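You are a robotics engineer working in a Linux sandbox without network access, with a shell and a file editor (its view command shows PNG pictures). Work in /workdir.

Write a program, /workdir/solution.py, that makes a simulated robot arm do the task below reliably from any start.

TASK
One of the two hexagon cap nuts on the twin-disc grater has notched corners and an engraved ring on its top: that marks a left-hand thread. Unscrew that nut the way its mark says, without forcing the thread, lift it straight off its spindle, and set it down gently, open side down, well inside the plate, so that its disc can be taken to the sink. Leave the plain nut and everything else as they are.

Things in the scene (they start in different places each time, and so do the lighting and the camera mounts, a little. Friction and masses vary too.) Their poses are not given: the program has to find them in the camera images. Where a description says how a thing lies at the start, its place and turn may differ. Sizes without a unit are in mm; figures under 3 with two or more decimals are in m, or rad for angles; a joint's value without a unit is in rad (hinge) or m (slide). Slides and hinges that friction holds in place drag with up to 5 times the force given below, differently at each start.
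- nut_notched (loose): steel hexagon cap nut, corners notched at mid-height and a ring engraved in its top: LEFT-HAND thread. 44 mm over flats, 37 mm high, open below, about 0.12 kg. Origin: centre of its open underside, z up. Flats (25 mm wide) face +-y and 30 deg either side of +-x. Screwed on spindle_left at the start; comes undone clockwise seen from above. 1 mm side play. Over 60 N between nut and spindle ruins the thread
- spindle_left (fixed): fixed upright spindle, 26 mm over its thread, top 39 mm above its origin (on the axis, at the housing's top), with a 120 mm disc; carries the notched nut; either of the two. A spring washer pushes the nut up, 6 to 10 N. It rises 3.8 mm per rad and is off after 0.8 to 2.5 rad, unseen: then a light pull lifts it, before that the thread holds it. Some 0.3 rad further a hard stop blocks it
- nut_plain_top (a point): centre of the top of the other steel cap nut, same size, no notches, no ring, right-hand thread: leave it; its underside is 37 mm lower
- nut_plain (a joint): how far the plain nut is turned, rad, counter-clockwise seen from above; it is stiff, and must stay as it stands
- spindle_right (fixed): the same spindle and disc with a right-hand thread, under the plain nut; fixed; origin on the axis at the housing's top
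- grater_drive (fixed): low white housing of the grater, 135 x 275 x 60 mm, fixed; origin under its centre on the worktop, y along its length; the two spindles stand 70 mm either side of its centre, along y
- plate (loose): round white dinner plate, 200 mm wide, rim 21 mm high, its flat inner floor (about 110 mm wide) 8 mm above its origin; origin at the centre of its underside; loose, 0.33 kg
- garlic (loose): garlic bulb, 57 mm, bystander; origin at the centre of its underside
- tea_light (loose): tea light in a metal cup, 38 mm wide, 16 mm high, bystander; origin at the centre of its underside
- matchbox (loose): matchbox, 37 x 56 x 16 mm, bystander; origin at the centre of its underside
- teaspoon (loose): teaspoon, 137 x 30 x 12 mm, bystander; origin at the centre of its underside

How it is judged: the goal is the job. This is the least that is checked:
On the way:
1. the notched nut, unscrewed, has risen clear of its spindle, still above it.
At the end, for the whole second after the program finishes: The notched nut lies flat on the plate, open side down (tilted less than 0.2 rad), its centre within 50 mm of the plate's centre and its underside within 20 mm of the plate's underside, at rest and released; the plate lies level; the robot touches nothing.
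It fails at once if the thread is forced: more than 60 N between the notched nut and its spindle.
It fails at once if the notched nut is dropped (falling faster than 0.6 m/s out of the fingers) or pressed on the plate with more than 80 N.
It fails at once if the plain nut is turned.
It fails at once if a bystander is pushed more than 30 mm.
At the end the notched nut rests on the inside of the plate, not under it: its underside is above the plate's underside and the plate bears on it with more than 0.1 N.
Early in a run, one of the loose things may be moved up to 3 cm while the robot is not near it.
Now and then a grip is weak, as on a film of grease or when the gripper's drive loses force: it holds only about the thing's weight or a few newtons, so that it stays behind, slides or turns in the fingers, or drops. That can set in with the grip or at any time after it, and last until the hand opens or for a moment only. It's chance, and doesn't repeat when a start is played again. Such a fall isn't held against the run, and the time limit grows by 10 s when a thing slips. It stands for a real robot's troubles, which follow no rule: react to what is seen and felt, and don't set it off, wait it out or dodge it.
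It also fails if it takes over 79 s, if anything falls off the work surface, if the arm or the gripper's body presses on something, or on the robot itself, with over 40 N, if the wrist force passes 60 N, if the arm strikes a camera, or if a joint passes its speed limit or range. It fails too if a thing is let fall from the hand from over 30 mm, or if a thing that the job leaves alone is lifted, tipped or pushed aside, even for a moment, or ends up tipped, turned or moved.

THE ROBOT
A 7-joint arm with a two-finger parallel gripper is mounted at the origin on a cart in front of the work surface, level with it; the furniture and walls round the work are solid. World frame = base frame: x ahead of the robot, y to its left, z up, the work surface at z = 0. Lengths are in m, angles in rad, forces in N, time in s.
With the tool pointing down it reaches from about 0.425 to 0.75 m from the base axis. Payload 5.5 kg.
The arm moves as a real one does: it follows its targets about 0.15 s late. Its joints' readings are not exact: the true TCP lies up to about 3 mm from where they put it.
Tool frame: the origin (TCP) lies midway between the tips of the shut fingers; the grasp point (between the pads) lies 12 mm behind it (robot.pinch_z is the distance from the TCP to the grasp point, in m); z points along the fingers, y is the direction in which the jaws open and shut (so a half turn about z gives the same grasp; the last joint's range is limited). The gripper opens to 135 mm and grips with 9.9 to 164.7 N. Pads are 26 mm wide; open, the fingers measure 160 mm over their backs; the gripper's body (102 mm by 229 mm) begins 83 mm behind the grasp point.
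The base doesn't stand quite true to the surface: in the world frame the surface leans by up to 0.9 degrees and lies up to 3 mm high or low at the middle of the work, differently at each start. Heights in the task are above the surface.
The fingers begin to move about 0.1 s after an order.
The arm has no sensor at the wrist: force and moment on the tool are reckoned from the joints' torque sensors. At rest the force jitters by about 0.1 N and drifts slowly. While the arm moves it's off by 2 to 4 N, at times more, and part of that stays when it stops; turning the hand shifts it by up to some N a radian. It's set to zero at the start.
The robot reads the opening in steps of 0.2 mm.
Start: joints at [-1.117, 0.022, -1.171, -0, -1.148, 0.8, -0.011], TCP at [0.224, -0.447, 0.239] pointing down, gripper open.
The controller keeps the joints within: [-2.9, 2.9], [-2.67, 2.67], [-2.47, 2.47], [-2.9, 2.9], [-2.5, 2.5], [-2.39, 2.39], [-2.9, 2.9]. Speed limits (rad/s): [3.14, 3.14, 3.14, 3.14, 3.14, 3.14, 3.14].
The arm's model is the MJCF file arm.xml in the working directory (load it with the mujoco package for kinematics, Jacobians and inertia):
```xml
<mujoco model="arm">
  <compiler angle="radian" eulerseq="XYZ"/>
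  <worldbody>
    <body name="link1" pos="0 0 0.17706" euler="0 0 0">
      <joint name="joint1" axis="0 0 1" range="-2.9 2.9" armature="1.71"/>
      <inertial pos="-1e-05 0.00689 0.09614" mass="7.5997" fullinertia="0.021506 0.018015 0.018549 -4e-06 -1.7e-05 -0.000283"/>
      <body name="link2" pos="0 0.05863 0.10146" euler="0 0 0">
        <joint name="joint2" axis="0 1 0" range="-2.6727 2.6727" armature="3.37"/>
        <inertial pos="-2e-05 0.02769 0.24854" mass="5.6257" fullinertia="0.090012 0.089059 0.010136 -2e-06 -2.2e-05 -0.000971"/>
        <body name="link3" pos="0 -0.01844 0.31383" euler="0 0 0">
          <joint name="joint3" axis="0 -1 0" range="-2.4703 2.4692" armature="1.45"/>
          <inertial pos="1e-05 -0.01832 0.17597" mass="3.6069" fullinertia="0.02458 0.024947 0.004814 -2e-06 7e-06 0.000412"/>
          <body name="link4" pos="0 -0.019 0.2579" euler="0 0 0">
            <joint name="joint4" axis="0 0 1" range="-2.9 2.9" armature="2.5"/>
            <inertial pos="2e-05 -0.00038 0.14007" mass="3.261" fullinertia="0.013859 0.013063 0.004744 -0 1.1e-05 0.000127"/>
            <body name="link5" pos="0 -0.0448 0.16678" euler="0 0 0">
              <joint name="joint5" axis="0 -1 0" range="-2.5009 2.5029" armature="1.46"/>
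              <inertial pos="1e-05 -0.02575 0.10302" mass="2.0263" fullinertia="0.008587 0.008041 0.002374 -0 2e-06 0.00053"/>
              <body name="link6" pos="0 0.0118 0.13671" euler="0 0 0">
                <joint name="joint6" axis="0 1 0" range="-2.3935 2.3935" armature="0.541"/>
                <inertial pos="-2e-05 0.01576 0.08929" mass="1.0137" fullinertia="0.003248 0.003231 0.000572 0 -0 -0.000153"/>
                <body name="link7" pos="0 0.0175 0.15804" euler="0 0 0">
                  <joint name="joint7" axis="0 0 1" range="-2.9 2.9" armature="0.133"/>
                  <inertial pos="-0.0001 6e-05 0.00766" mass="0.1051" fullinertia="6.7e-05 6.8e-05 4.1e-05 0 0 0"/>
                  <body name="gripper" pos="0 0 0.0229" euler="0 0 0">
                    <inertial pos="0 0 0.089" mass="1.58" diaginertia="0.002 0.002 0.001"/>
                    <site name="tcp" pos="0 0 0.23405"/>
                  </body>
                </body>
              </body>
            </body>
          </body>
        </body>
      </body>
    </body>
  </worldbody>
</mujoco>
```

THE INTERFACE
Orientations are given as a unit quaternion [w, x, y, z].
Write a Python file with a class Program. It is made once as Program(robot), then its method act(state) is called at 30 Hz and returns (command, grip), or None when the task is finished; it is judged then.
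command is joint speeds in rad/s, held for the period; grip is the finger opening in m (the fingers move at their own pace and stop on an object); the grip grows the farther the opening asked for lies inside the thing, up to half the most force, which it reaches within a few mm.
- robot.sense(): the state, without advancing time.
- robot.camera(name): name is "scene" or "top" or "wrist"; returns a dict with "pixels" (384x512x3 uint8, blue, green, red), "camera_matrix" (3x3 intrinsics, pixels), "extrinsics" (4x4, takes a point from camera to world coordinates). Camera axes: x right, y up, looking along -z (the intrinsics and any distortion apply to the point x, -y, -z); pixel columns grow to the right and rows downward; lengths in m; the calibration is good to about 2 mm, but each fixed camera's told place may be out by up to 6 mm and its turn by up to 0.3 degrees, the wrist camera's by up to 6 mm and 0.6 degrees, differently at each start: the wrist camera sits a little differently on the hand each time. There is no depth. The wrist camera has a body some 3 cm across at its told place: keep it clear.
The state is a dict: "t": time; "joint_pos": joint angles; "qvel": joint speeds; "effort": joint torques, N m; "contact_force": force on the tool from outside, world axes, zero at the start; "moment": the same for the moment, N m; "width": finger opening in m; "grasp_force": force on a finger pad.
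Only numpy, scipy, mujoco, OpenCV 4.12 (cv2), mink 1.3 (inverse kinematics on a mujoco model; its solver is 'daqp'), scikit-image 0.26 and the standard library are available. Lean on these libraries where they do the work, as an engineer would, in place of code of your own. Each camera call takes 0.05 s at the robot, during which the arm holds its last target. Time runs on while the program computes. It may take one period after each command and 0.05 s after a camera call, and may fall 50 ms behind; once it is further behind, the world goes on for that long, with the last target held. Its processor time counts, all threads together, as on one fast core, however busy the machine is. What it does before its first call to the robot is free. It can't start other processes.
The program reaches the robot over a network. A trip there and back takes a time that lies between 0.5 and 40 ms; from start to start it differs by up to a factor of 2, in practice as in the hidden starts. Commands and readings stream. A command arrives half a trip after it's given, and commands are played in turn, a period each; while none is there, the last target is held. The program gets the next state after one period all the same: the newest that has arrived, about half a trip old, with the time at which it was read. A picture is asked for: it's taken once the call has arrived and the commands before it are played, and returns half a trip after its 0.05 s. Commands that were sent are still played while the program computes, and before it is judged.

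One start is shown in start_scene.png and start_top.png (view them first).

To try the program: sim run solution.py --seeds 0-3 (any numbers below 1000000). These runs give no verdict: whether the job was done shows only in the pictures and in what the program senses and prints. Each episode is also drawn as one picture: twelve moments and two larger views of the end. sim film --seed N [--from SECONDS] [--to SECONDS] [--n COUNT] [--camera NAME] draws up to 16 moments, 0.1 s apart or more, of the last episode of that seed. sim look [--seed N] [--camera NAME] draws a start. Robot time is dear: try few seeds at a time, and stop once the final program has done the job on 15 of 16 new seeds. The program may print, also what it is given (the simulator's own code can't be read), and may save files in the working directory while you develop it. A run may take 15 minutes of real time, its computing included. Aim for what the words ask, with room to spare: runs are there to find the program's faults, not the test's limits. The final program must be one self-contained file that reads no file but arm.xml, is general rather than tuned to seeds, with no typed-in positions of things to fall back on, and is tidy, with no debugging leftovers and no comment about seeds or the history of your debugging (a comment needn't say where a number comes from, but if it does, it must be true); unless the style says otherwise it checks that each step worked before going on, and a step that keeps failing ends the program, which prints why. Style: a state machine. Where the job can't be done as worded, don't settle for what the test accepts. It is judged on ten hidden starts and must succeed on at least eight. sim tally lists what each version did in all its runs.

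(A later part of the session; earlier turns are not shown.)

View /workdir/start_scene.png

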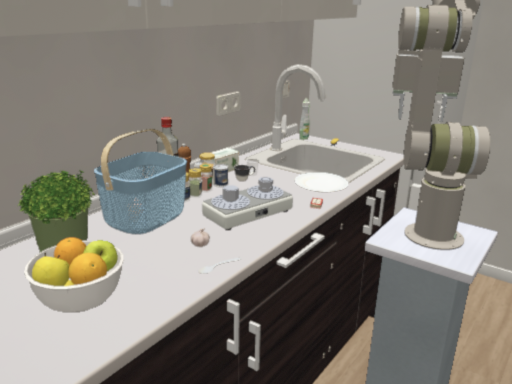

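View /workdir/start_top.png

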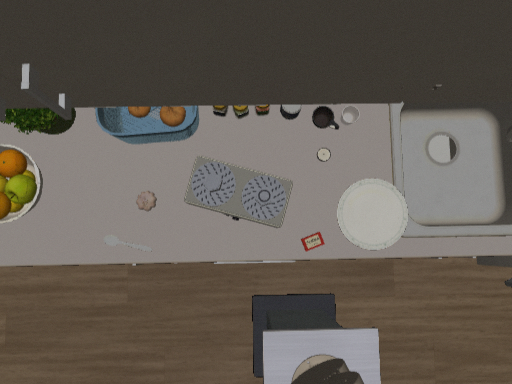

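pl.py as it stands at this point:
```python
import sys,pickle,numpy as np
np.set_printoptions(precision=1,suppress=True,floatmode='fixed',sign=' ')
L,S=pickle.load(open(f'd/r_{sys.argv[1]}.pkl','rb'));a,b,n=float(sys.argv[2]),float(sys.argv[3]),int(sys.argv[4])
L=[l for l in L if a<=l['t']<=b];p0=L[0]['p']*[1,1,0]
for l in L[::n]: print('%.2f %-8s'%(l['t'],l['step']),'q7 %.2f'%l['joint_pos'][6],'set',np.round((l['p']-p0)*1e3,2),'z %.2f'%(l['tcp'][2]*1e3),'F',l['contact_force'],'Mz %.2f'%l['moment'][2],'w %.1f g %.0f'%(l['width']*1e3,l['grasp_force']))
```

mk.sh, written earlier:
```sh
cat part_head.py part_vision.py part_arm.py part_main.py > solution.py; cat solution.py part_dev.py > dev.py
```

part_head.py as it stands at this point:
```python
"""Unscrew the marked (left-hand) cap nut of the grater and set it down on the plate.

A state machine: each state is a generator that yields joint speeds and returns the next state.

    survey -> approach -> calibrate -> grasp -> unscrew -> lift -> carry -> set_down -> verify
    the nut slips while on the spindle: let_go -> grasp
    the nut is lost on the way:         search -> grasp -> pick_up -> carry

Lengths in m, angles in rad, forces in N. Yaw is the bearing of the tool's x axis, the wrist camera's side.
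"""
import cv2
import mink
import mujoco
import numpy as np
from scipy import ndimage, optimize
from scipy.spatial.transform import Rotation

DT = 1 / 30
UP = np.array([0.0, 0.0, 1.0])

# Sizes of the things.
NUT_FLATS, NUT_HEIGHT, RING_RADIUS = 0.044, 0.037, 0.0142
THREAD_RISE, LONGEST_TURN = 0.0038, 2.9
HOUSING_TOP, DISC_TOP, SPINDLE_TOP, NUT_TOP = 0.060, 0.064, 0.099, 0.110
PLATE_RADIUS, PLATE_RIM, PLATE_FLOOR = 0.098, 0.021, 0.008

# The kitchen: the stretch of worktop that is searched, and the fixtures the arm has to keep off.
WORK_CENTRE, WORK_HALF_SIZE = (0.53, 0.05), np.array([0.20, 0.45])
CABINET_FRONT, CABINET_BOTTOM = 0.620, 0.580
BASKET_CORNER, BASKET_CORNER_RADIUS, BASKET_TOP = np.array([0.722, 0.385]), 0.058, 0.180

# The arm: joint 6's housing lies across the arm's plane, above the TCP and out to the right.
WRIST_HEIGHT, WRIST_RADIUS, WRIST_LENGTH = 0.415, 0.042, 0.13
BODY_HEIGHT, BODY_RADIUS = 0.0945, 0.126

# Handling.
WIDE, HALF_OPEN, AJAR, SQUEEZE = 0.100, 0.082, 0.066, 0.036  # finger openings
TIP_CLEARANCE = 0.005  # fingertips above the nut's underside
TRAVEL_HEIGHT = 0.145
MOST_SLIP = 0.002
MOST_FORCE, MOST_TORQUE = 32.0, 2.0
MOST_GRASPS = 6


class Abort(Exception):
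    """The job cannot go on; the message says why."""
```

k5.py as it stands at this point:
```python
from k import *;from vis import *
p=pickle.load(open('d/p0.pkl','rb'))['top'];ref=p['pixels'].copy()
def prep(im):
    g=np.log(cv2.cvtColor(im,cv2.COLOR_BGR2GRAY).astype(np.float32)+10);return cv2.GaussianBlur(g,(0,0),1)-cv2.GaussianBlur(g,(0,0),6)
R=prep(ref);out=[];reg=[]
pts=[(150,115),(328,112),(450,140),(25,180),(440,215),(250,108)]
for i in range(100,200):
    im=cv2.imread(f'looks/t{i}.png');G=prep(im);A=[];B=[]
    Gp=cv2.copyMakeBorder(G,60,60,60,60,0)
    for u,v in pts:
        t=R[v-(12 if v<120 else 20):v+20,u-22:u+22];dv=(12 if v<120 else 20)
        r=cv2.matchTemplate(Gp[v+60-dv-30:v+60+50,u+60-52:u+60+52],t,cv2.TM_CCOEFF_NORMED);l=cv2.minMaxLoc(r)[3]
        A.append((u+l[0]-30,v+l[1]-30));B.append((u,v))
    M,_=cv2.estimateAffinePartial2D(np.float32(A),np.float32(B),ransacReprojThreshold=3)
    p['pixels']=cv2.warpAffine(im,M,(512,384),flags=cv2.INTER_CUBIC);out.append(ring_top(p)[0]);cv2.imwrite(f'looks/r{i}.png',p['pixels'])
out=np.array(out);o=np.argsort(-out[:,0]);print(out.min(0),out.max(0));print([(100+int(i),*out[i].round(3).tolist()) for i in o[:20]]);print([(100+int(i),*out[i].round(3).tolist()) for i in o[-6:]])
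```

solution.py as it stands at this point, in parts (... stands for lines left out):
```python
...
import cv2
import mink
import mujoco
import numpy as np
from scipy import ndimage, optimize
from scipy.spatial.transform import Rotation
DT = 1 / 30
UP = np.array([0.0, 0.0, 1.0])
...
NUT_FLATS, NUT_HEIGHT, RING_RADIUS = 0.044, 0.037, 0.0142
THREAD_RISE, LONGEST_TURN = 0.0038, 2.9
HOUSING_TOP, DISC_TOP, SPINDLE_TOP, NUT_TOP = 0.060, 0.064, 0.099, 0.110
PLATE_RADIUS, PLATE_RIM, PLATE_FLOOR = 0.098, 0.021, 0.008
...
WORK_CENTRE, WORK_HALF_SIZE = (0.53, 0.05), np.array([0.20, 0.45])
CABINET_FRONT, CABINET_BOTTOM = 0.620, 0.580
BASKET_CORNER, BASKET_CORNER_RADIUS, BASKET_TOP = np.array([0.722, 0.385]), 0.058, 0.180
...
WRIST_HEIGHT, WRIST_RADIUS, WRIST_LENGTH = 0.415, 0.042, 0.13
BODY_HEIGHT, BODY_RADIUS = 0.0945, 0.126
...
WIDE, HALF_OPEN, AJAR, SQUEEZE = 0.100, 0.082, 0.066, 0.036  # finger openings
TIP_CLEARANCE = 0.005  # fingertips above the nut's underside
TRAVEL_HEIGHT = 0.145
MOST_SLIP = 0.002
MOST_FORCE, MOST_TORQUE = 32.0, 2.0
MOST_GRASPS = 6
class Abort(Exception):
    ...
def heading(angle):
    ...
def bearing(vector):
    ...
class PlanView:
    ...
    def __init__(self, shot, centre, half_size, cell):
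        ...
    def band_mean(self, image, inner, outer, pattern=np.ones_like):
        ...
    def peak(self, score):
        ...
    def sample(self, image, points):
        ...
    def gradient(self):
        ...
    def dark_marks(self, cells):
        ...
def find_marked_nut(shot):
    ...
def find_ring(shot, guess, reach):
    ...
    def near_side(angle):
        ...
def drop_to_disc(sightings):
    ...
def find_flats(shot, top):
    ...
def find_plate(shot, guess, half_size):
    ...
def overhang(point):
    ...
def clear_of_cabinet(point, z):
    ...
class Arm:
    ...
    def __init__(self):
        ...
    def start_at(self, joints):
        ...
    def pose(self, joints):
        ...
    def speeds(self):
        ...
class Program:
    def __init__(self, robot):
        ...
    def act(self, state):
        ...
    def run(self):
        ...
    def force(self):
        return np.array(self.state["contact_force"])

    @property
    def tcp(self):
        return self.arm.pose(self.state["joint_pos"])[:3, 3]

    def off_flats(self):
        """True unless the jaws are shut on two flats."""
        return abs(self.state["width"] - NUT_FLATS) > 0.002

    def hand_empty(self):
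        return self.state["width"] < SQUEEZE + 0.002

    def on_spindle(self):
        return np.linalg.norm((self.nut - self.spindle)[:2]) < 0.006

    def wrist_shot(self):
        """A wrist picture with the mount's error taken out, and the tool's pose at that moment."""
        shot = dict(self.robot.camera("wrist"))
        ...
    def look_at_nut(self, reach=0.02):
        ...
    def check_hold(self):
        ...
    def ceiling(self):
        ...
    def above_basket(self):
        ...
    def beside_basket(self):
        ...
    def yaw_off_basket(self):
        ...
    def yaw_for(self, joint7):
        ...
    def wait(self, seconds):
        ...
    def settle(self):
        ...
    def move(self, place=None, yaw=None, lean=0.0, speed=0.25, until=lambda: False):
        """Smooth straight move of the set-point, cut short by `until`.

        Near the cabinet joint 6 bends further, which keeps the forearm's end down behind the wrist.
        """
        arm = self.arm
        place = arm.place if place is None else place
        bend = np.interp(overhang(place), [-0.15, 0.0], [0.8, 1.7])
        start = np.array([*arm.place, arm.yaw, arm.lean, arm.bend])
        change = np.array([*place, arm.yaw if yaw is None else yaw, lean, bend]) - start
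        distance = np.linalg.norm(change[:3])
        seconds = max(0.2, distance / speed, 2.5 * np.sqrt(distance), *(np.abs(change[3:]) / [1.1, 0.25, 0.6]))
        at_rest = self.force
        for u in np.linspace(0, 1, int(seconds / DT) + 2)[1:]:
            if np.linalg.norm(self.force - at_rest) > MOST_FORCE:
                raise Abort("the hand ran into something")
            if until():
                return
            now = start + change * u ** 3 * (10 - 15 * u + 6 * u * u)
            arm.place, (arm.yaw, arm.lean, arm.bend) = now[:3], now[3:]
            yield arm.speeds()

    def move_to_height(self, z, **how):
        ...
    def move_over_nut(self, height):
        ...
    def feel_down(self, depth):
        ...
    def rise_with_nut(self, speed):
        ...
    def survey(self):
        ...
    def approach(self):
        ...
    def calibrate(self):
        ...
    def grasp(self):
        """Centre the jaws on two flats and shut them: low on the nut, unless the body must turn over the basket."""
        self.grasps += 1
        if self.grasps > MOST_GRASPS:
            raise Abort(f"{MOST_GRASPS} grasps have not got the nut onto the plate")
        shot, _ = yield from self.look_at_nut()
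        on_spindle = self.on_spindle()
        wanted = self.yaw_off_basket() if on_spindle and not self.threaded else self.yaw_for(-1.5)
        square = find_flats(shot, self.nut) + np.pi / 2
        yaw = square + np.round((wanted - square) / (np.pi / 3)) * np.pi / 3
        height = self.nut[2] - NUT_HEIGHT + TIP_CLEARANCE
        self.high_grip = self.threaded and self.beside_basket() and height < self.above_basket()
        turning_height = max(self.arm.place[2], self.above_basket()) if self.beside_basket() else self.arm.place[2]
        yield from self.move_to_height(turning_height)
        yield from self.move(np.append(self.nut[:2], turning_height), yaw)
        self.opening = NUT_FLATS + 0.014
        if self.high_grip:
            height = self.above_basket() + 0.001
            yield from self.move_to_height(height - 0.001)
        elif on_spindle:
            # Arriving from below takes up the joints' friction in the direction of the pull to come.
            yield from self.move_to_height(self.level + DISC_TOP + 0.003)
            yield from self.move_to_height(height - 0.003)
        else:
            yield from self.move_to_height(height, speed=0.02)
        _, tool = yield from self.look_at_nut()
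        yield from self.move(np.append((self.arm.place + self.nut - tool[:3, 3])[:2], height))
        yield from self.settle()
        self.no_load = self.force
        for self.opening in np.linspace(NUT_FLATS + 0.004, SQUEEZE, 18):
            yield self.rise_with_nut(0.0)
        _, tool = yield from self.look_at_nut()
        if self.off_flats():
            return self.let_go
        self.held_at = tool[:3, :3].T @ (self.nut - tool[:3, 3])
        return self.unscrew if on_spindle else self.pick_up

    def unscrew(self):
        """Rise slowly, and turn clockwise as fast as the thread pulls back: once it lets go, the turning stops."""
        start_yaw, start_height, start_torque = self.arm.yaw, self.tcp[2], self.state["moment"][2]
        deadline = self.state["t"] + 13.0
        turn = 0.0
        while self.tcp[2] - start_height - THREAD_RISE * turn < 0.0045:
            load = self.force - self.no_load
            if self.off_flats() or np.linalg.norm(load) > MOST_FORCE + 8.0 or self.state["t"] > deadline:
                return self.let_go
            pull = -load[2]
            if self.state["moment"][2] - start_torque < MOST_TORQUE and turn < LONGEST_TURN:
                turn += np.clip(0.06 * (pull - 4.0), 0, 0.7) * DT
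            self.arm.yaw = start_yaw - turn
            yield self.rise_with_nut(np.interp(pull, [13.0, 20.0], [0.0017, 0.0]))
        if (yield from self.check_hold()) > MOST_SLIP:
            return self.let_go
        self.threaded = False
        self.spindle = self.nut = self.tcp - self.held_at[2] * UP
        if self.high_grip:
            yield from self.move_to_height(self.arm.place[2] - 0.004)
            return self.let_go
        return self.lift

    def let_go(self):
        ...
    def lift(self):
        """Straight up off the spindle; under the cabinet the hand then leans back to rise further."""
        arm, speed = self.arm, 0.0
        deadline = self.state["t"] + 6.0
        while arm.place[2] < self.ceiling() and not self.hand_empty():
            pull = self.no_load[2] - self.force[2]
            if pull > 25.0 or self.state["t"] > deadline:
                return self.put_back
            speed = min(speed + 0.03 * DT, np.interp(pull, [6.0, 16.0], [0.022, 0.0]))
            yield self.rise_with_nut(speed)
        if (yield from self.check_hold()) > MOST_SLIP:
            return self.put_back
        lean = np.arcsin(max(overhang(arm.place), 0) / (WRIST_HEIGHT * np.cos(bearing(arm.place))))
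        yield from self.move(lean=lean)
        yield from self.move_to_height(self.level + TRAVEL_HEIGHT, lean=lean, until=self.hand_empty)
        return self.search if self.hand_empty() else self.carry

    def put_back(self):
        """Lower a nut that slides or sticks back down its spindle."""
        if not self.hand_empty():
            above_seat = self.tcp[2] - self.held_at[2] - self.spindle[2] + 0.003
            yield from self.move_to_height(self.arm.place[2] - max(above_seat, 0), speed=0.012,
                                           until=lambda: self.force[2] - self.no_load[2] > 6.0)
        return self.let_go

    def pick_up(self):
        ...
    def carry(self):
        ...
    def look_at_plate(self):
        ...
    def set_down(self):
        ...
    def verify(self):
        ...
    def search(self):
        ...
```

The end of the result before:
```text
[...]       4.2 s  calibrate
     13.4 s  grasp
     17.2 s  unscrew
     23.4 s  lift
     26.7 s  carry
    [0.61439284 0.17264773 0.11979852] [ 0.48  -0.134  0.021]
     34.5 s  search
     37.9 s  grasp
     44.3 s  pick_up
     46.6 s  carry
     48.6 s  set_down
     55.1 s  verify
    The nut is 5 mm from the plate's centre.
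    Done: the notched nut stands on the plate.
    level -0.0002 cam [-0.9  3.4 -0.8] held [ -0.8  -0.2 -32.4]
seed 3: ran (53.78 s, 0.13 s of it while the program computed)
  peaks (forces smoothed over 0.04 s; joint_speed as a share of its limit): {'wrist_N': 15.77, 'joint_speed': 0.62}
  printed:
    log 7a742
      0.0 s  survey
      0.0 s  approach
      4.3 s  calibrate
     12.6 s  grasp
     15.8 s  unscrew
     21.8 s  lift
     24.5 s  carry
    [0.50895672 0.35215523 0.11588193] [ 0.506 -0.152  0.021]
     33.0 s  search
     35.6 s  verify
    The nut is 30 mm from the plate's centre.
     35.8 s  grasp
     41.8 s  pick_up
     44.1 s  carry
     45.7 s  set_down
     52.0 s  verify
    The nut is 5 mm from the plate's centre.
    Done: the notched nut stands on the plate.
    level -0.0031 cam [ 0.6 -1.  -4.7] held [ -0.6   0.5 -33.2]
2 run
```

```bash
cd /workdir; python - <<'E'
s=open('part_main.py').read()
s=s.replace('''    def off_flats(self):
        """True unless the jaws are shut on two flats."""
        return abs(self.state["width"] - NUT_FLATS) > 0.002
''','''    def poor_grip(self):
        """True unless the jaws are shut firmly on two flats."""
        return abs(self.state["width"] - NUT_FLATS) > 0.002 or self.state["grasp_force"] < FIRM_GRIP
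''').replace("off_flats","poor_grip")
s=s.replace('''            if pull > 25.0 or self.state["t"] > deadline:''','''            if self.poor_grip() or pull > 25.0 or self.state["t"] > deadline:''')
s=s.replace('''        while arm.place[2] < self.ceiling() and not self.hand_empty():''','''        while arm.place[2] < self.ceiling():''')
s=s.replace('''        if (yield from self.check_hold()) > MOST_SLIP:
            return self.put_back''','''        if (yield from self.check_hold()) > MOST_SLIP or self.poor_grip():
            return self.put_back''')
s=s.replace('''        if (yield from self.check_hold()) > MOST_SLIP:
            yield from self.move_to_height(self.arm.place[2] - 0.006''','''        if (yield from self.check_hold()) > MOST_SLIP or self.poor_grip():
            yield from self.move_to_height(self.arm.place[2] - 0.006''')
s=s.replace('''        if not self.hand_empty():
            above_seat''','''        if (yield from self.check_hold()) < np.inf:
            above_seat''')
open('part_main.py','w').write(s)
s=open('part_head.py').read()
s=s.replace("MOST_SLIP = 0.002","FIRM_GRIP, MOST_SLIP = 60.0, 0.002").replace("MOST_GRASPS = 6","MOST_GRASPS = 8")
open('part_head.py','w').write(s)
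E
cat >> part_dev.py <<'E'
    def report(s):
        t0=None;prev=False;pw=False
        for l in s.log:
            shut=l['opening']<=SQUEEZE+1e-6
            if shut and not prev: t0=l['t']
            weak=shut and l['t']-t0>.25 and l['grasp_force']<60
            if weak!=pw: print('  weak' if weak else '  ends','%.1f (+%.1f)'%(l['t'],l['t']-t0),l['step'],'g %.0f w %.1f'%(l['grasp_force'],l['width']*1e3))
            prev,pw=shut,weak
E
sed -i 's/; s.dump()$/; s.dump(); s.report()/' part_dev.py; sh mk.sh
cat > fmt.py <<'E'
import sys,re
t=sys.stdin.read()
t=re.sub(r'\n +(\d+\.\d) s  (\w+)',r' \2@\1',t);t=re.sub(r'\n  peaks[^{]*',' ',t);t=t.replace('  printed:\n','').replace(' survey@0.0 approach@0.0','');t=re.sub(r'seed \d+ drawn.*\n','',t);print(t)
E
sim run dev.py --seeds 10-21 | python fmt.py
```

```text
seed 10: ran (33.85 s, 0.32 s of it while the program computed) {'wrist_N': 14.19, 'joint_speed': 0.6}
    log 1fe55 calibrate@3.8 grasp@11.5 unscrew@14.9 lift@21.2 carry@23.7 set_down@25.6 verify@32.0
    The nut is 4 mm from the plate's centre.
    Done: the notched nut stands on the plate.
    level 0.0020 cam [-3.2 -4.5  1.5] held [  0.3  -0.4 -32.3]
seed 11: ran (38.05 s, 0.33 s of it while the program computed) {'wrist_N': 19.29, 'joint_speed': 0.6}
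    log 4d7bf calibrate@4.1 grasp@13.2 let_go@16.7 grasp@17.3 unscrew@20.1 lift@25.7 carry@28.5 set_down@30.4 verify@36.2
    The nut is 5 mm from the plate's centre.
    Done: the notched nut stands on the plate.
    level -0.0038 cam [-4.6  1.2 -0.5] held [ -0.7   0.2 -33.1]
seed 12: ran (40.72 s, 0.29 s of it while the program computed) {'wrist_N': 26.82, 'joint_speed': 0.62}
    log ce211 calibrate@4.0 grasp@12.3 let_go@15.5 grasp@16.1 unscrew@19.1 lift@29.2 carry@31.6 set_down@33.5 verify@38.9
    The nut is 2 mm from the plate's centre.
    Done: the notched nut stands on the plate.
    level 0.0005 cam [ 2.  -1.6 -4.9] held [  0.3   0.3 -31.8]
seed 13: ran (43.42 s, 0.3 s of it while the program computed) {'wrist_N': 28.78, 'joint_speed': 0.62}
    log a39ea calibrate@4.8 grasp@12.6 unscrew@15.5 let_go@23.3 grasp@23.8 unscrew@26.9 lift@30.1 carry@33.0 set_down@35.2 verify@41.6
    The nut is 5 mm from the plate's centre.
    Done: the notched nut stands on the plate.
    level -0.0004 cam [ 0.3  2.5 -3.5] held [  0.6  -0.2 -31.2]
seed 14: ran (32.72 s, 0.21 s of it while the program computed) {'wrist_N': 20.93, 'joint_speed': 0.6}
    log 74afb calibrate@3.6 grasp@12.1 unscrew@15.3 lift@21.1 carry@23.7 set_down@25.5 verify@30.9
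    The nut is 5 mm from the plate's centre.
    Done: the notched nut stands on the plate.
    level -0.0012 cam [-2.4  0.4 -1.3] held [  0.    0.3 -32. ]
seed 15: ran (37.35 s, 0.07 s of it while the program computed) {'wrist_N': 18.6, 'joint_speed': 0.62}
    log 1a4e9 calibrate@4.3 grasp@13.8 unscrew@17.2 lift@23.6 carry@26.9 set_down@28.7 verify@35.6
    The nut is 3 mm from the plate's centre.
    Done: the notched nut stands on the plate.
    level -0.0029 cam [ 1.1 -6.3 -7.5] held [  1.    0.  -31.6]
seed 16: ran (34.77 s, 0.13 s of it while the program computed) {'wrist_N': 19.31, 'joint_speed': 0.62}
    log a5030 calibrate@3.8 grasp@12.4 unscrew@15.4 lift@22.9 carry@25.6 set_down@27.4 verify@33.0
    The nut is 4 mm from the plate's centre.
    Done: the notched nut stands on the plate.
    level 0.0017 cam [-3.  -1.7 -5.3] held [  0.2  -0.1 -31.6]
seed 17: ran (35.26 s, 0.23 s of it while the program computed) {'wrist_N': 18.83, 'joint_speed': 0.62}
    log f6d7d calibrate@3.6 grasp@11.5 unscrew@14.6 lift@22.1 carry@24.7 set_down@26.5 verify@33.4
    The nut is 4 mm from the plate's centre.
    Done: the notched nut stands on the plate.
    level 0.0009 cam [ 3.9 -1.7 -5.8] held [ -0.1   0.1 -32.4]
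seed 18: ran (32.7 s, 0.12 s of it while the program computed) {'wrist_N': 15.51, 'joint_speed': 0.62}
    log 2be20 calibrate@3.4 grasp@12.2 unscrew@15.3 lift@20.6 carry@23.2 set_down@24.8 verify@31.0
    The nut is 1 mm from the plate's centre.
    Done: the notched nut stands on the plate.
    level 0.0013 cam [-3.1 -0.1 -5.8] held [  0.7   0.1 -32.2]
seed 19: ran (34.0 s, 0.11 s of it while the program computed) {'wrist_N': 18.91, 'joint_speed': 0.62}
    log 2bc9f calibrate@3.5 grasp@12.2 unscrew@15.7 lift@22.0 carry@24.6 set_down@26.2 verify@32.3
    The nut is 2 mm from the plate's centre.
    Done: the notched nut stands on the plate.
    level -0.0013 cam [-1.  -4.  -0.9] held [  0.4   0.2 -32.6]
seed 20: ran (35.12 s, 0.25 s of it while the program computed) {'wrist_N': 24.62, 'joint_speed': 0.62}
    log cc9cf calibrate@4.2 grasp@12.3 unscrew@15.5 lift@23.4 carry@26.0 set_down@28.3 verify@33.4
    The nut is 1 mm from the plate's centre.
    Done: the notched nut stands on the plate.
    level -0.0019 cam [ 0.2 -0.7 -4.3] held [  0.3   0.3 -33.3]
seed 21: ran (32.94 s, 0.22 s of it while the program computed) {'wrist_N': 14.78, 'joint_speed': 0.62}
    log 12031 calibrate@4.5 grasp@12.9 unscrew@16.5 lift@20.9 carry@24.0 set_down@25.9 verify@31.2
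    The nut is 2 mm from the plate's centre.
    Done: the notched nut stands on the plate.
    level -0.0003 cam [ 2.1 -0.2 -3.4] held [  0.3  -0.5 -31.5]
12 run
```

```bash
cd /workdir; python pl.py ce211 14.8 16 4; python pl.py ce211 18.5 30 9; python pl.py a39ea 14.5 24 9; python pl.py cc9cf 15 24 12
```

```bash
cd /workdir; ls -t pics | head -14; cp pics/film_*_13.png m.png
```

View /workdir/m.png

```text
14.82 grasp    q7 -1.56 set [  0.0   0.0  74.6] z 72.69 F [ 0.8  1.3  1.2] Mz 0.22 w 58.0 g 0
14.96 grasp    q7 -1.56 set [  0.0   0.0  74.6] z 74.11 F [ 0.3  0.9  1.0] Mz 0.17 w 48.2 g 0
15.09 grasp    q7 -1.56 set [  0.0   0.0  74.6] z 74.79 F [ 5.0  1.2 -0.9] Mz 0.04 w 44.1 g 2
15.22 grasp    q7 -1.56 set [  0.0   0.0  74.6] z 74.85 F [-0.2  0.3 -2.3] Mz 0.06 w 43.7 g 82
15.36 grasp    q7 -1.56 set [  0.0   0.0  74.6] z 74.98 F [-2.1 -0.3 -0.4] Mz 0.06 w 44.0 g 7
15.49 grasp    q7 -1.56 set [  0.0   0.0  74.6] z 75.07 F [-2.1 -0.3 -0.0] Mz 0.11 w 44.0 g 5
15.69 let_go   q7 -1.56 set [  0.0   0.0  74.6] z 75.09 F [-2.3 -0.2 -0.0] Mz 0.10 w 44.0 g 5
15.82 let_go   q7 -1.56 set [  0.0   0.0  74.6] z 75.11 F [ 0.1  0.7 -0.2] Mz 0.14 w 59.3 g 0
15.96 let_go   q7 -1.56 set [  0.0   0.0  74.6] z 75.13 F [-0.2  0.8  0.4] Mz 0.14 w 65.5 g 0
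18.52 grasp    q7 -1.56 set [  0.0   0.0  74.6] z 74.92 F [-0.9  0.7 -0.4] Mz 0.12 w 50.2 g 0
18.82 grasp    q7 -1.56 set [  0.0   0.0  74.6] z 75.25 F [ 0.5  2.4  1.0] Mz 0.11 w 43.7 g 82
19.12 unscrew  q7 -1.56 set [  0.0   0.0  74.7] z 75.24 F [ 0.6  2.1  1.7] Mz 0.10 w 43.7 g 82
19.49 unscrew  q7 -1.56 set [  0.0   0.0  75.2] z 75.24 F [ 0.7  2.1  1.8] Mz 0.11 w 43.7 g 82
19.79 unscrew  q7 -1.56 set [  0.0   0.0  75.7] z 75.42 F [ 4.4  2.8 -3.1] Mz 0.10 w 43.7 g 82
20.09 unscrew  q7 -1.56 set [  0.0   0.0  76.2] z 75.49 F [ 6.2  3.0 -4.7] Mz 0.12 w 43.7 g 82
20.39 unscrew  q7 -1.55 set [  0.0   0.0  76.7] z 75.56 F [ 7.5  4.3 -5.6] Mz 0.17 w 43.7 g 82
20.69 unscrew  q7 -1.53 set [  0.0   0.0  77.2] z 75.69 F [ 8.0  7.4 -7.0] Mz 0.43 w 43.7 g 82
20.99 unscrew  q7 -1.49 set [  0.0   0.0  77.7] z 75.85 F [ 9.5  7.8 -7.6] Mz 0.33 w 43.7 g 82
21.29 unscrew  q7 -1.43 set [  0.0   0.0  78.2] z 76.05 F [11.1  7.1 -6.8] Mz 0.23 w 43.7 g 82
21.59 unscrew  q7 -1.39 set [  0.1   0.0  78.7] z 76.21 F [12.4  6.5 -5.9] Mz 0.17 w 43.7 g 82
21.89 unscrew  q7 -1.36 set [  0.2   0.1  79.2] z 76.30 F [13.2  6.9 -4.9] Mz 0.16 w 43.7 g 82
22.19 unscrew  q7 -1.36 set [  0.3   0.1  79.8] z 76.44 F [15.3  6.9 -9.4] Mz 0.20 w 43.7 g 82
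22.49 unscrew  q7 -1.29 set [  0.4   0.2  80.3] z 76.81 F [14.2  6.3 -9.7] Mz 0.11 w 43.7 g 82
22.79 unscrew  q7 -1.19 set [  0.5   0.2  80.8] z 77.21 F [12.1  3.9 -8.5] Mz 0.02 w 43.7 g 82
23.09 unscrew  q7 -1.11 set [  0.5   0.2  81.3] z 77.48 F [ 9.7  8.0 -9.0] Mz -0.19 w 43.7 g 82
23.39 unscrew  q7 -1.02 set [  0.6   0.2  81.8] z 77.81 F [ 8.9  8.5 -8.7] Mz -0.16 w 43.7 g 82
23.69 unscrew  q7 -0.94 set [  0.6   0.2  82.3] z 78.10 F [10.3  8.3 -9.0] Mz 0.12 w 43.7 g 82
23.99 unscrew  q7 -0.85 set [  0.6   0.3  82.8] z 78.42 F [11.3  4.1 -8.5] Mz 0.43 w 43.7 g 82
24.29 unscrew  q7 -0.75 set [  0.7   0.3  83.3] z 78.97 F [ 10.3  12.5 -13.9] Mz 0.41 w 43.7 g 82
24.59 unscrew  q7 -0.61 set [  0.8   0.4  83.8] z 79.64 F [ 12.2  15.3 -12.7] Mz 0.40 w 43.7 g 82
24.89 unscrew  q7 -0.45 set [  1.0   0.6  84.2] z 79.73 F [ 17.8   8.7 -18.6] Mz 0.36 w 43.7 g 82
25.19 unscrew  q7 -0.26 set [  1.1   0.6  84.5] z 80.48 F [  9.9   4.2 -11.7] Mz -0.11 w 43.7 g 82
25.49 unscrew  q7 -0.07 set [  1.1   0.6  84.8] z 80.57 F [ 11.2   2.4 -14.8] Mz -0.14 w 43.7 g 82
25.79 unscrew  q7 0.10 set [  1.1   0.6  85.3] z 81.07 F [  9.2   3.3 -10.4] Mz -0.52 w 43.7 g 82
26.09 unscrew  q7 0.20 set [  1.1   0.6  85.8] z 81.34 F [10.5  2.2 -9.1] Mz -0.33 w 43.7 g 82
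26.39 unscrew  q7 0.28 set [  1.2   0.6  86.3] z 81.64 F [11.5 -2.2 -8.2] Mz -0.06 w 43.7 g 82
26.69 unscrew  q7 0.35 set [  1.2   0.6  86.8] z 81.89 F [11.0 -2.2 -8.1] Mz -0.18 w 43.7 g 82
26.99 unscrew  q7 0.43 set [  1.2   0.6  87.3] z 82.28 F [ 12.4  -0.3 -15.7] Mz -0.37 w 43.7 g 82
27.29 unscrew  q7 0.59 set [  1.3   0.6  87.8] z 82.97 F [ 11.9   6.2 -14.1] Mz -0.17 w 43.7 g 82
27.59 unscrew  q7 0.74 set [  1.3   0.6  88.2] z 84.49 F [ 5.0  0.1 -1.5] Mz -0.27 w 43.7 g 82
27.89 unscrew  q7 0.77 set [  1.3   0.6  88.8] z 85.36 F [ 3.4 -2.0  1.5] Mz -0.40 w 43.7 g 82
28.19 unscrew  q7 0.77 set [  1.3   0.6  89.3] z 85.80 F [ 3.1 -1.8  1.7] Mz -0.40 w 43.7 g 82
28.49 unscrew  q7 0.77 set [  1.3   0.6  89.8] z 86.25 F [ 2.8 -1.1  1.5] Mz -0.37 w 43.7 g 82
28.79 unscrew  q7 0.77 set [  1.3   0.6  90.3] z 86.86 F [ 0.5 -0.6  0.6] Mz -0.28 w 43.7 g 82
29.09 unscrew  q7 0.77 set [  1.3   0.6  90.5] z 89.91 F [-1.3  1.0 -0.5] Mz -0.30 w 43.7 g 82
29.45 lift     q7 0.77 set [  1.3   0.6  91.5] z 91.00 F [-2.1  1.2 -0.8] Mz -0.46 w 43.7 g 82
29.75 lift     q7 0.77 set [  1.3   0.6  95.0] z 93.16 F [-1.9  0.7 -1.2] Mz -0.37 w 43.7 g 82
14.51 grasp    q7 -1.29 set [  0.0   0.0  90.1] z 90.64 F [ 8.6  0.7 -1.2] Mz -1.24 w 58.0 g 0
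14.81 grasp    q7 -1.29 set [  0.0   0.0  90.1] z 90.84 F [ 9.3 -0.3 -1.8] Mz -1.32 w 58.0 g 0
15.11 grasp    q7 -1.29 set [  0.0   0.0  90.1] z 90.77 F [ 8.6  1.3  0.5] Mz -1.32 w 43.7 g 39
15.41 grasp    q7 -1.29 set [  0.0   0.0  90.1] z 90.77 F [ 7.5  0.9  0.3] Mz -1.33 w 43.4 g 82
15.78 unscrew  q7 -1.29 set [  0.0   0.0  90.5] z 90.77 F [ 7.5  0.9  0.3] Mz -1.32 w 43.4 g 82
16.07 unscrew  q7 -1.29 set [  0.0   0.0  91.0] z 90.77 F [ 7.5  0.8  0.2] Mz -1.31 w 43.4 g 82
16.38 unscrew  q7 -1.29 set [  0.0   0.0  91.5] z 91.05 F [ 6.7  0.7 -7.6] Mz -1.28 w 43.4 g 82
16.68 unscrew  q7 -1.27 set [  0.0   0.0  92.0] z 91.17 F [13.8  2.7 -7.6] Mz -1.43 w 43.4 g 82
16.98 unscrew  q7 -1.24 set [  0.0   0.0  92.5] z 91.34 F [13.5  2.7 -9.7] Mz -1.48 w 43.4 g 82
17.27 unscrew  q7 -1.18 set [  0.0   0.0  93.0] z 91.79 F [  6.9   1.1 -12.5] Mz -1.23 w 43.4 g 82
17.57 unscrew  q7 -1.06 set [  0.0   0.0  93.5] z 92.20 F [  4.6   0.8 -11.6] Mz -1.10 w 43.4 g 82
17.88 unscrew  q7 -0.96 set [  0.0   0.0  93.9] z 92.66 F [  2.9   1.0 -17.0] Mz -0.93 w 43.4 g 82
18.18 unscrew  q7 -0.79 set [  0.0   0.0  94.4] z 93.31 F [  5.1   0.1 -16.2] Mz -0.92 w 43.4 g 82
18.48 unscrew  q7 -0.63 set [  0.0   0.0  94.9] z 93.73 F [  3.7  -1.5 -13.5] Mz -0.91 w 43.4 g 82
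18.77 unscrew  q7 -0.50 set [  0.0   0.0  95.4] z 94.37 F [  6.6  -1.4 -18.6] Mz -1.01 w 43.4 g 82
19.07 unscrew  q7 -0.34 set [  0.0   0.0  95.8] z 95.08 F [  6.1  -3.8 -14.5] Mz -1.06 w 43.4 g 82
19.38 unscrew  q7 -0.19 set [  0.0   0.0  96.4] z 95.68 F [  3.0  -1.1 -11.4] Mz -0.81 w 43.4 g 82
19.68 unscrew  q7 -0.10 set [  0.0   0.0  96.9] z 96.07 F [  0.4   3.7 -14.4] Mz -0.62 w 43.4 g 82
19.98 unscrew  q7 0.01 set [-0.0  0.0 97.4] z 96.48 F [ -3.6   7.8 -11.2] Mz -0.62 w 43.4 g 82
20.27 unscrew  q7 0.11 set [-0.2  0.1 97.9] z 97.07 F [ -6.5  12.3 -12.2] Mz -0.56 w 43.4 g 82
20.57 unscrew  q7 0.22 set [-0.3  0.2 98.4] z 97.42 F [ -4.4  11.6 -12.3] Mz -0.55 w 43.4 g 82
20.88 unscrew  q7 0.33 set [-0.5  0.4 98.8] z 97.99 F [ -4.7  11.6 -15.5] Mz -0.56 w 43.4 g 82
21.18 unscrew  q7 0.50 set [-0.6  0.5 99.4] z 98.67 F [ -8.2  14.3 -11.8] Mz -0.33 w 43.4 g 82
21.48 unscrew  q7 0.60 set [-0.9  0.8 99.9] z 99.46 F [-10.3  16.0  -9.4] Mz 0.00 w 43.4 g 82
21.77 unscrew  q7 0.66 set [ -1.3   1.1 100.4] z 100.09 F [-11.5  18.6  -7.7] Mz -0.06 w 43.4 g 82
22.07 unscrew  q7 0.69 set [ -1.6   1.4 100.9] z 100.63 F [-10.6  15.2  -5.5] Mz -0.01 w 43.4 g 82
22.38 unscrew  q7 0.71 set [ -1.9   1.6 101.4] z 101.44 F [-8.2 14.1 -6.4] Mz -0.04 w 43.4 g 82
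22.68 unscrew  q7 0.71 set [ -2.1   1.8 101.9] z 101.93 F [-7.1 13.2 -5.4] Mz -0.11 w 43.4 g 82
22.98 unscrew  q7 0.71 set [ -2.2   1.8 101.9] z 103.99 F [-6.0  9.4  2.9] Mz 0.08 w 43.4 g 82
23.34 let_go   q7 0.71 set [-2.2  1.8 98.0] z 104.07 F [-6.0  8.6  4.8] Mz 0.07 w 43.4 g 82
23.64 let_go   q7 0.71 set [-2.2  1.8 98.0] z 104.54 F [ 4.5 -1.2  3.0] Mz -0.07 w 65.5 g 0
23.94 grasp    q7 0.71 set [-2.2  1.8 98.0] z 101.58 F [ 3.0 -1.8  2.3] Mz -0.19 w 66.0 g 0
15.01 grasp    q7 -1.45 set [  0.0   0.0  72.4] z 71.13 F [ 2.2 -9.5  0.8] Mz 1.06 w 46.8 g 0
15.41 grasp    q7 -1.45 set [  0.0   0.0  72.4] z 71.71 F [  3.6  -9.0 -13.6] Mz 1.06 w 43.7 g 82
15.88 unscrew  q7 -1.37 set [  0.0   0.0  72.4] z 72.32 F [  1.8 -12.5 -19.5] Mz 1.16 w 43.7 g 82
16.27 unscrew  q7 -1.10 set [  0.0   0.0  72.9] z 73.09 F [  1.2 -10.4 -11.2] Mz 1.05 w 43.7 g 82
16.68 unscrew  q7 -0.89 set [  0.0   0.0  73.5] z 73.68 F [ 0.7 -9.0 -7.7] Mz 1.08 w 43.7 g 82
17.07 unscrew  q7 -0.77 set [  0.0   0.0  74.2] z 74.26 F [ -2.1  -9.8 -10.7] Mz 1.06 w 43.7 g 82
17.48 unscrew  q7 -0.59 set [  0.0   0.0  74.9] z 74.81 F [-3.6 -9.0 -9.6] Mz 1.07 w 43.7 g 82
17.88 unscrew  q7 -0.44 set [  0.0   0.0  75.6] z 75.32 F [-3.5 -8.6 -7.6] Mz 0.94 w 43.7 g 82
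18.27 unscrew  q7 -0.27 set [  0.0   0.0  76.2] z 75.98 F [-3.6 -8.2 -9.7] Mz 0.88 w 43.7 g 82
18.68 unscrew  q7 -0.08 set [  0.0   0.0  76.9] z 76.71 F [-3.7 -6.8 -7.6] Mz 0.70 w 43.7 g 82
19.07 unscrew  q7 0.06 set [  0.0   0.0  77.5] z 77.37 F [ -1.8  -3.2 -13.7] Mz 0.42 w 43.7 g 82
19.48 unscrew  q7 0.27 set [  0.0   0.0  78.1] z 78.05 F [ -4.2  -3.5 -12.3] Mz 0.56 w 43.7 g 82
19.88 unscrew  q7 0.45 set [  0.0   0.0  78.8] z 79.55 F [-3.1 -4.9 -0.1] Mz 0.40 w 43.7 g 82
20.27 unscrew  q7 0.51 set [-0.0  0.0 79.5] z 81.25 F [-6.5 -0.8  6.1] Mz 0.37 w 43.7 g 82
20.68 unscrew  q7 0.51 set [-0.0  0.0 80.2] z 81.11 F [ 0.4 -1.4  5.5] Mz 0.34 w 43.7 g 82
21.07 unscrew  q7 0.51 set [-0.0  0.0 80.8] z 81.46 F [ 1.9 -2.9  3.2] Mz 0.36 w 43.7 g 82
21.48 unscrew  q7 0.51 set [-0.0  0.0 81.5] z 81.83 F [ 1.7 -2.9  3.0] Mz 0.43 w 43.7 g 82
21.88 unscrew  q7 0.51 set [-0.0  0.0 82.2] z 82.16 F [ 1.7 -2.7  2.9] Mz 0.45 w 43.7 g 82
22.27 unscrew  q7 0.51 set [-0.0  0.0 82.9] z 82.48 F [ 1.4 -2.8  2.5] Mz 0.49 w 43.7 g 82
22.68 unscrew  q7 0.51 set [-0.0  0.0 83.5] z 83.20 F [ 0.6 -3.0  2.2] Mz 0.44 w 43.7 g 82
23.07 unscrew  q7 0.51 set [-0.0  0.0 84.2] z 83.72 F [-0.3 -3.1  1.7] Mz 0.44 w 43.7 g 82
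23.54 lift     q7 0.51 set [-0.0  0.0 84.6] z 84.66 F [-3.7 -3.4  0.8] Mz 0.45 w 43.7 g 82
23.94 lift     q7 0.51 set [-0.0  0.0 88.4] z 86.58 F [-4.8 -3.1 -1.1] Mz 0.44 w 43.7 g 82
```

```text
film_40_21.png
film_40_20.png
film_40_19.png
film_40_18.png
film_40_17.png
film_40_16.png
film_40_15.png
film_40_14.png
film_40_13.png
film_40_12.png
film_40_11.png
film_40_10.png
film_28_196.png
film_28_3.png
```

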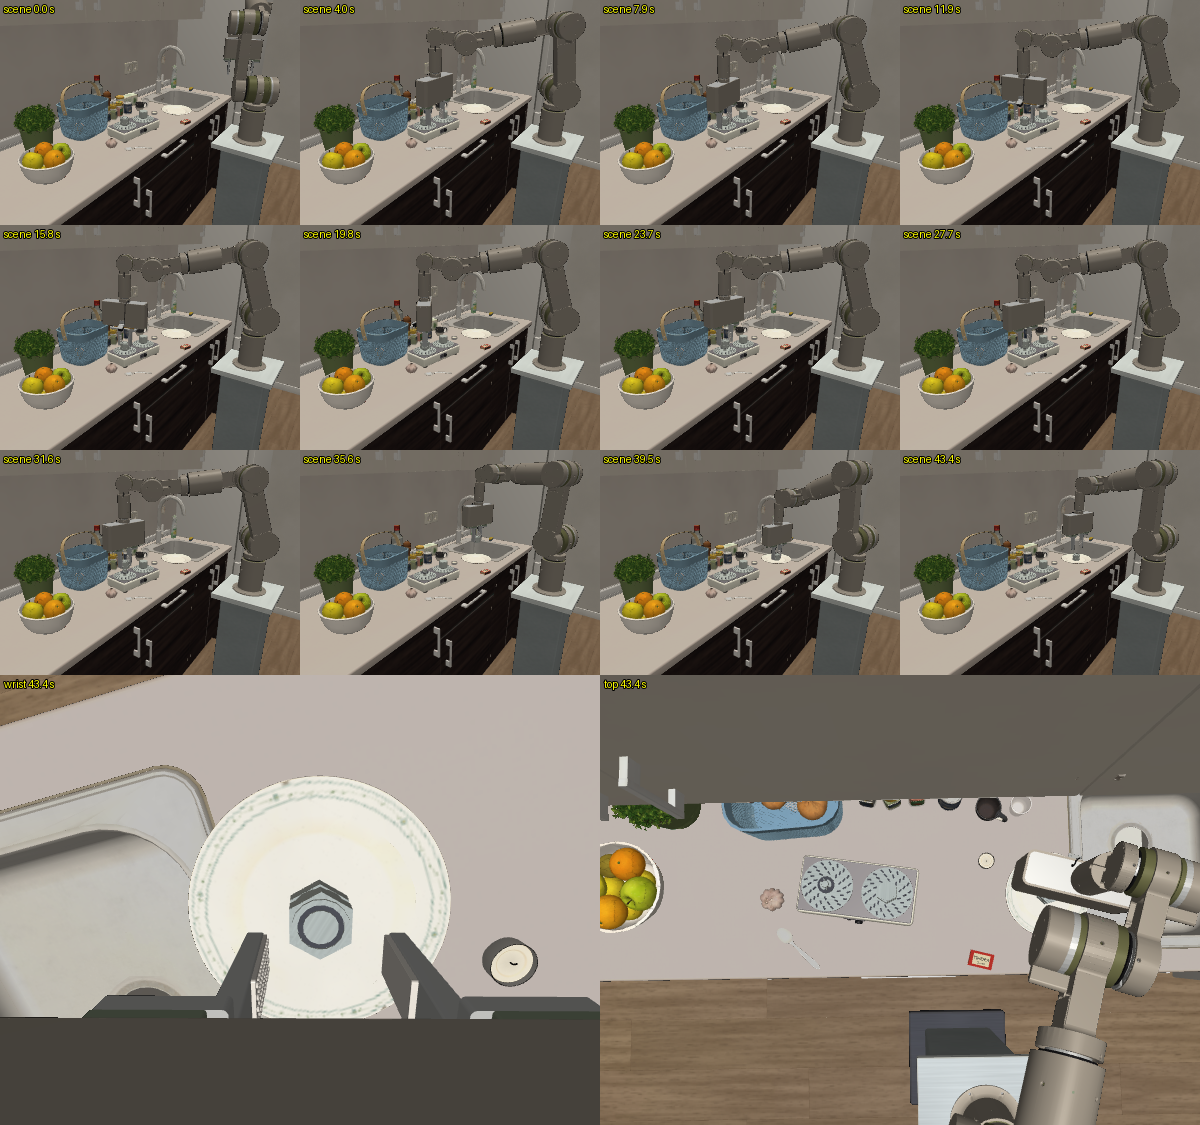

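```bash
cd /workdir; python - <<'E'
s=open('part_main.py').read()
s=s.replace('''        self.spindle = self.nut = self.tcp - self.held_at[2] * UP
''','''        self.spindle = self.nut = np.append(self.spindle[:2], self.held_top()[2])
''')
s=s.replace('''    def on_spindle(self):''','''    def held_top(self):
        """Where the top centre of the gripped nut is now."""
        return (self.arm.pose(self.state["joint_pos"]) @ np.append(self.held_at, 1))[:3]

    def on_spindle(self):''')
a=s.index("            above_seat");b=s.index("        return self.let_go",a)
s=s[:a]+'''            to_seat = self.spindle - 0.003 * UP - self.held_top()
            yield from self.move(self.arm.place + to_seat * [1, 1, 0])
            yield from self.move(self.arm.place + min(to_seat[2], 0) * UP, speed=0.012,
                                 until=lambda: self.force[2] - self.no_load[2] > 6.0)
'''+s[b:]
s=s.replace("> MOST_FORCE + 8.0 or","> MOST_LOAD or").replace("> MOST_FORCE:","> KNOCK:")
open('part_main.py','w').write(s)
s=open('part_head.py').read()
s=s.replace("MOST_FORCE, MOST_TORQUE = 32.0, 2.0","MOST_LOAD, MOST_TORQUE = 40.0, 2.0  # on the thread\nKNOCK = 30.0  # change of force that ends a free move")
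s=s.replace("FIRM_GRIP, MOST_SLIP = 60.0, 0.002","FIRM_GRIP, MOST_SLIP = 60.0, 0.002  # pad force; slide in the fingers")
s=s.replace("""    the nut slips while on the spindle: let_go -> grasp
    the nut is lost on the way:         search -> grasp -> pick_up -> carry""","""    the grip fails on the spindle: (put_back ->) let_go -> grasp
    the nut is lost on the way:    search -> grasp -> pick_up -> carry""")
open('part_head.py','w').write(s)
E
sh mk.sh
cat > tv2.py <<'E'
from solution import *;import pickle
pk=PlanView.peak;last=[]
def peak(s,sc):
    r=pk(s,sc);s2=sc.copy();cv2.circle(s2,cv2.minMaxLoc(sc)[3],12,0,-1);last[:]=[r[1],float(s2.max())/r[1]];return r
PlanView.peak=peak
p=pickle.load(open('d/p0.pkl','rb'))['top'];A=[]
for i in range(100,200):
    p['pixels']=cv2.imread(f'looks/t{i}.png');find_marked_nut(p);la=list(last);find_plate(p,WORK_CENTRE,WORK_HALF_SIZE);A.append(la+last)
A=np.array(A);print(A.min(0),A.max(0))
E
python tv2.py
cat > part_test.py <<'E'
_Q = Program
class Program(_Q):
    fakes = 0
    def poor_grip(s):
        if s.name == 'lift' and s.fakes < 2 and s.arm.place[2] > s.ceiling() - (0.015 if s.fakes == 0 else 0.0):
            s.fakes += 1; return True
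        return super().poor_grip()
E
cat dev.py part_test.py > test.py; sim run test.py --seeds 156,12 | python fmt.py
```

```text
[0.23998958 0.13423051 0.922665   0.33224813] [0.46230102 0.69345043 0.97023886 0.56714108]
seed 156: ran (56.83 s, 0.17 s of it while the program computed) {'wrist_N': 16.82, 'joint_speed': 0.6}
    log 42eae calibrate@4.3 grasp@13.4 unscrew@16.6 lift@24.4 put_back@25.2 let_go@26.9 grasp@27.4 unscrew@31.1 lift@34.2 put_back@35.7 let_go@38.3 grasp@38.8 unscrew@41.9 lift@44.9 carry@47.9 set_down@49.8 verify@55.1
    The nut is 6 mm from the plate's centre.
    Done: the notched nut stands on the plate.
    level -0.0004 cam [-2.4  0.5  1.8] held [  0.4   0.2 -31.3]
seed 12: ran (60.86 s, 0.1 s of it while the program computed) {'wrist_N': 15.61, 'joint_speed': 0.62}
    log c18c2 calibrate@3.8 grasp@12.2 unscrew@15.3 lift@23.6 put_back@24.6 let_go@26.2 grasp@26.7 unscrew@30.5 lift@33.5 put_back@35.0 let_go@37.5 grasp@38.0 unscrew@41.1 let_go@43.0 grasp@43.5 unscrew@46.6 lift@49.6 carry@51.9 set_down@53.8 verify@59.1
    The nut is 2 mm from the plate's centre.
    Done: the notched nut stands on the plate.
    level 0.0005 cam [ 2.  -1.6 -4.9] held [  1.3   0.3 -31.6]
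2 run
```

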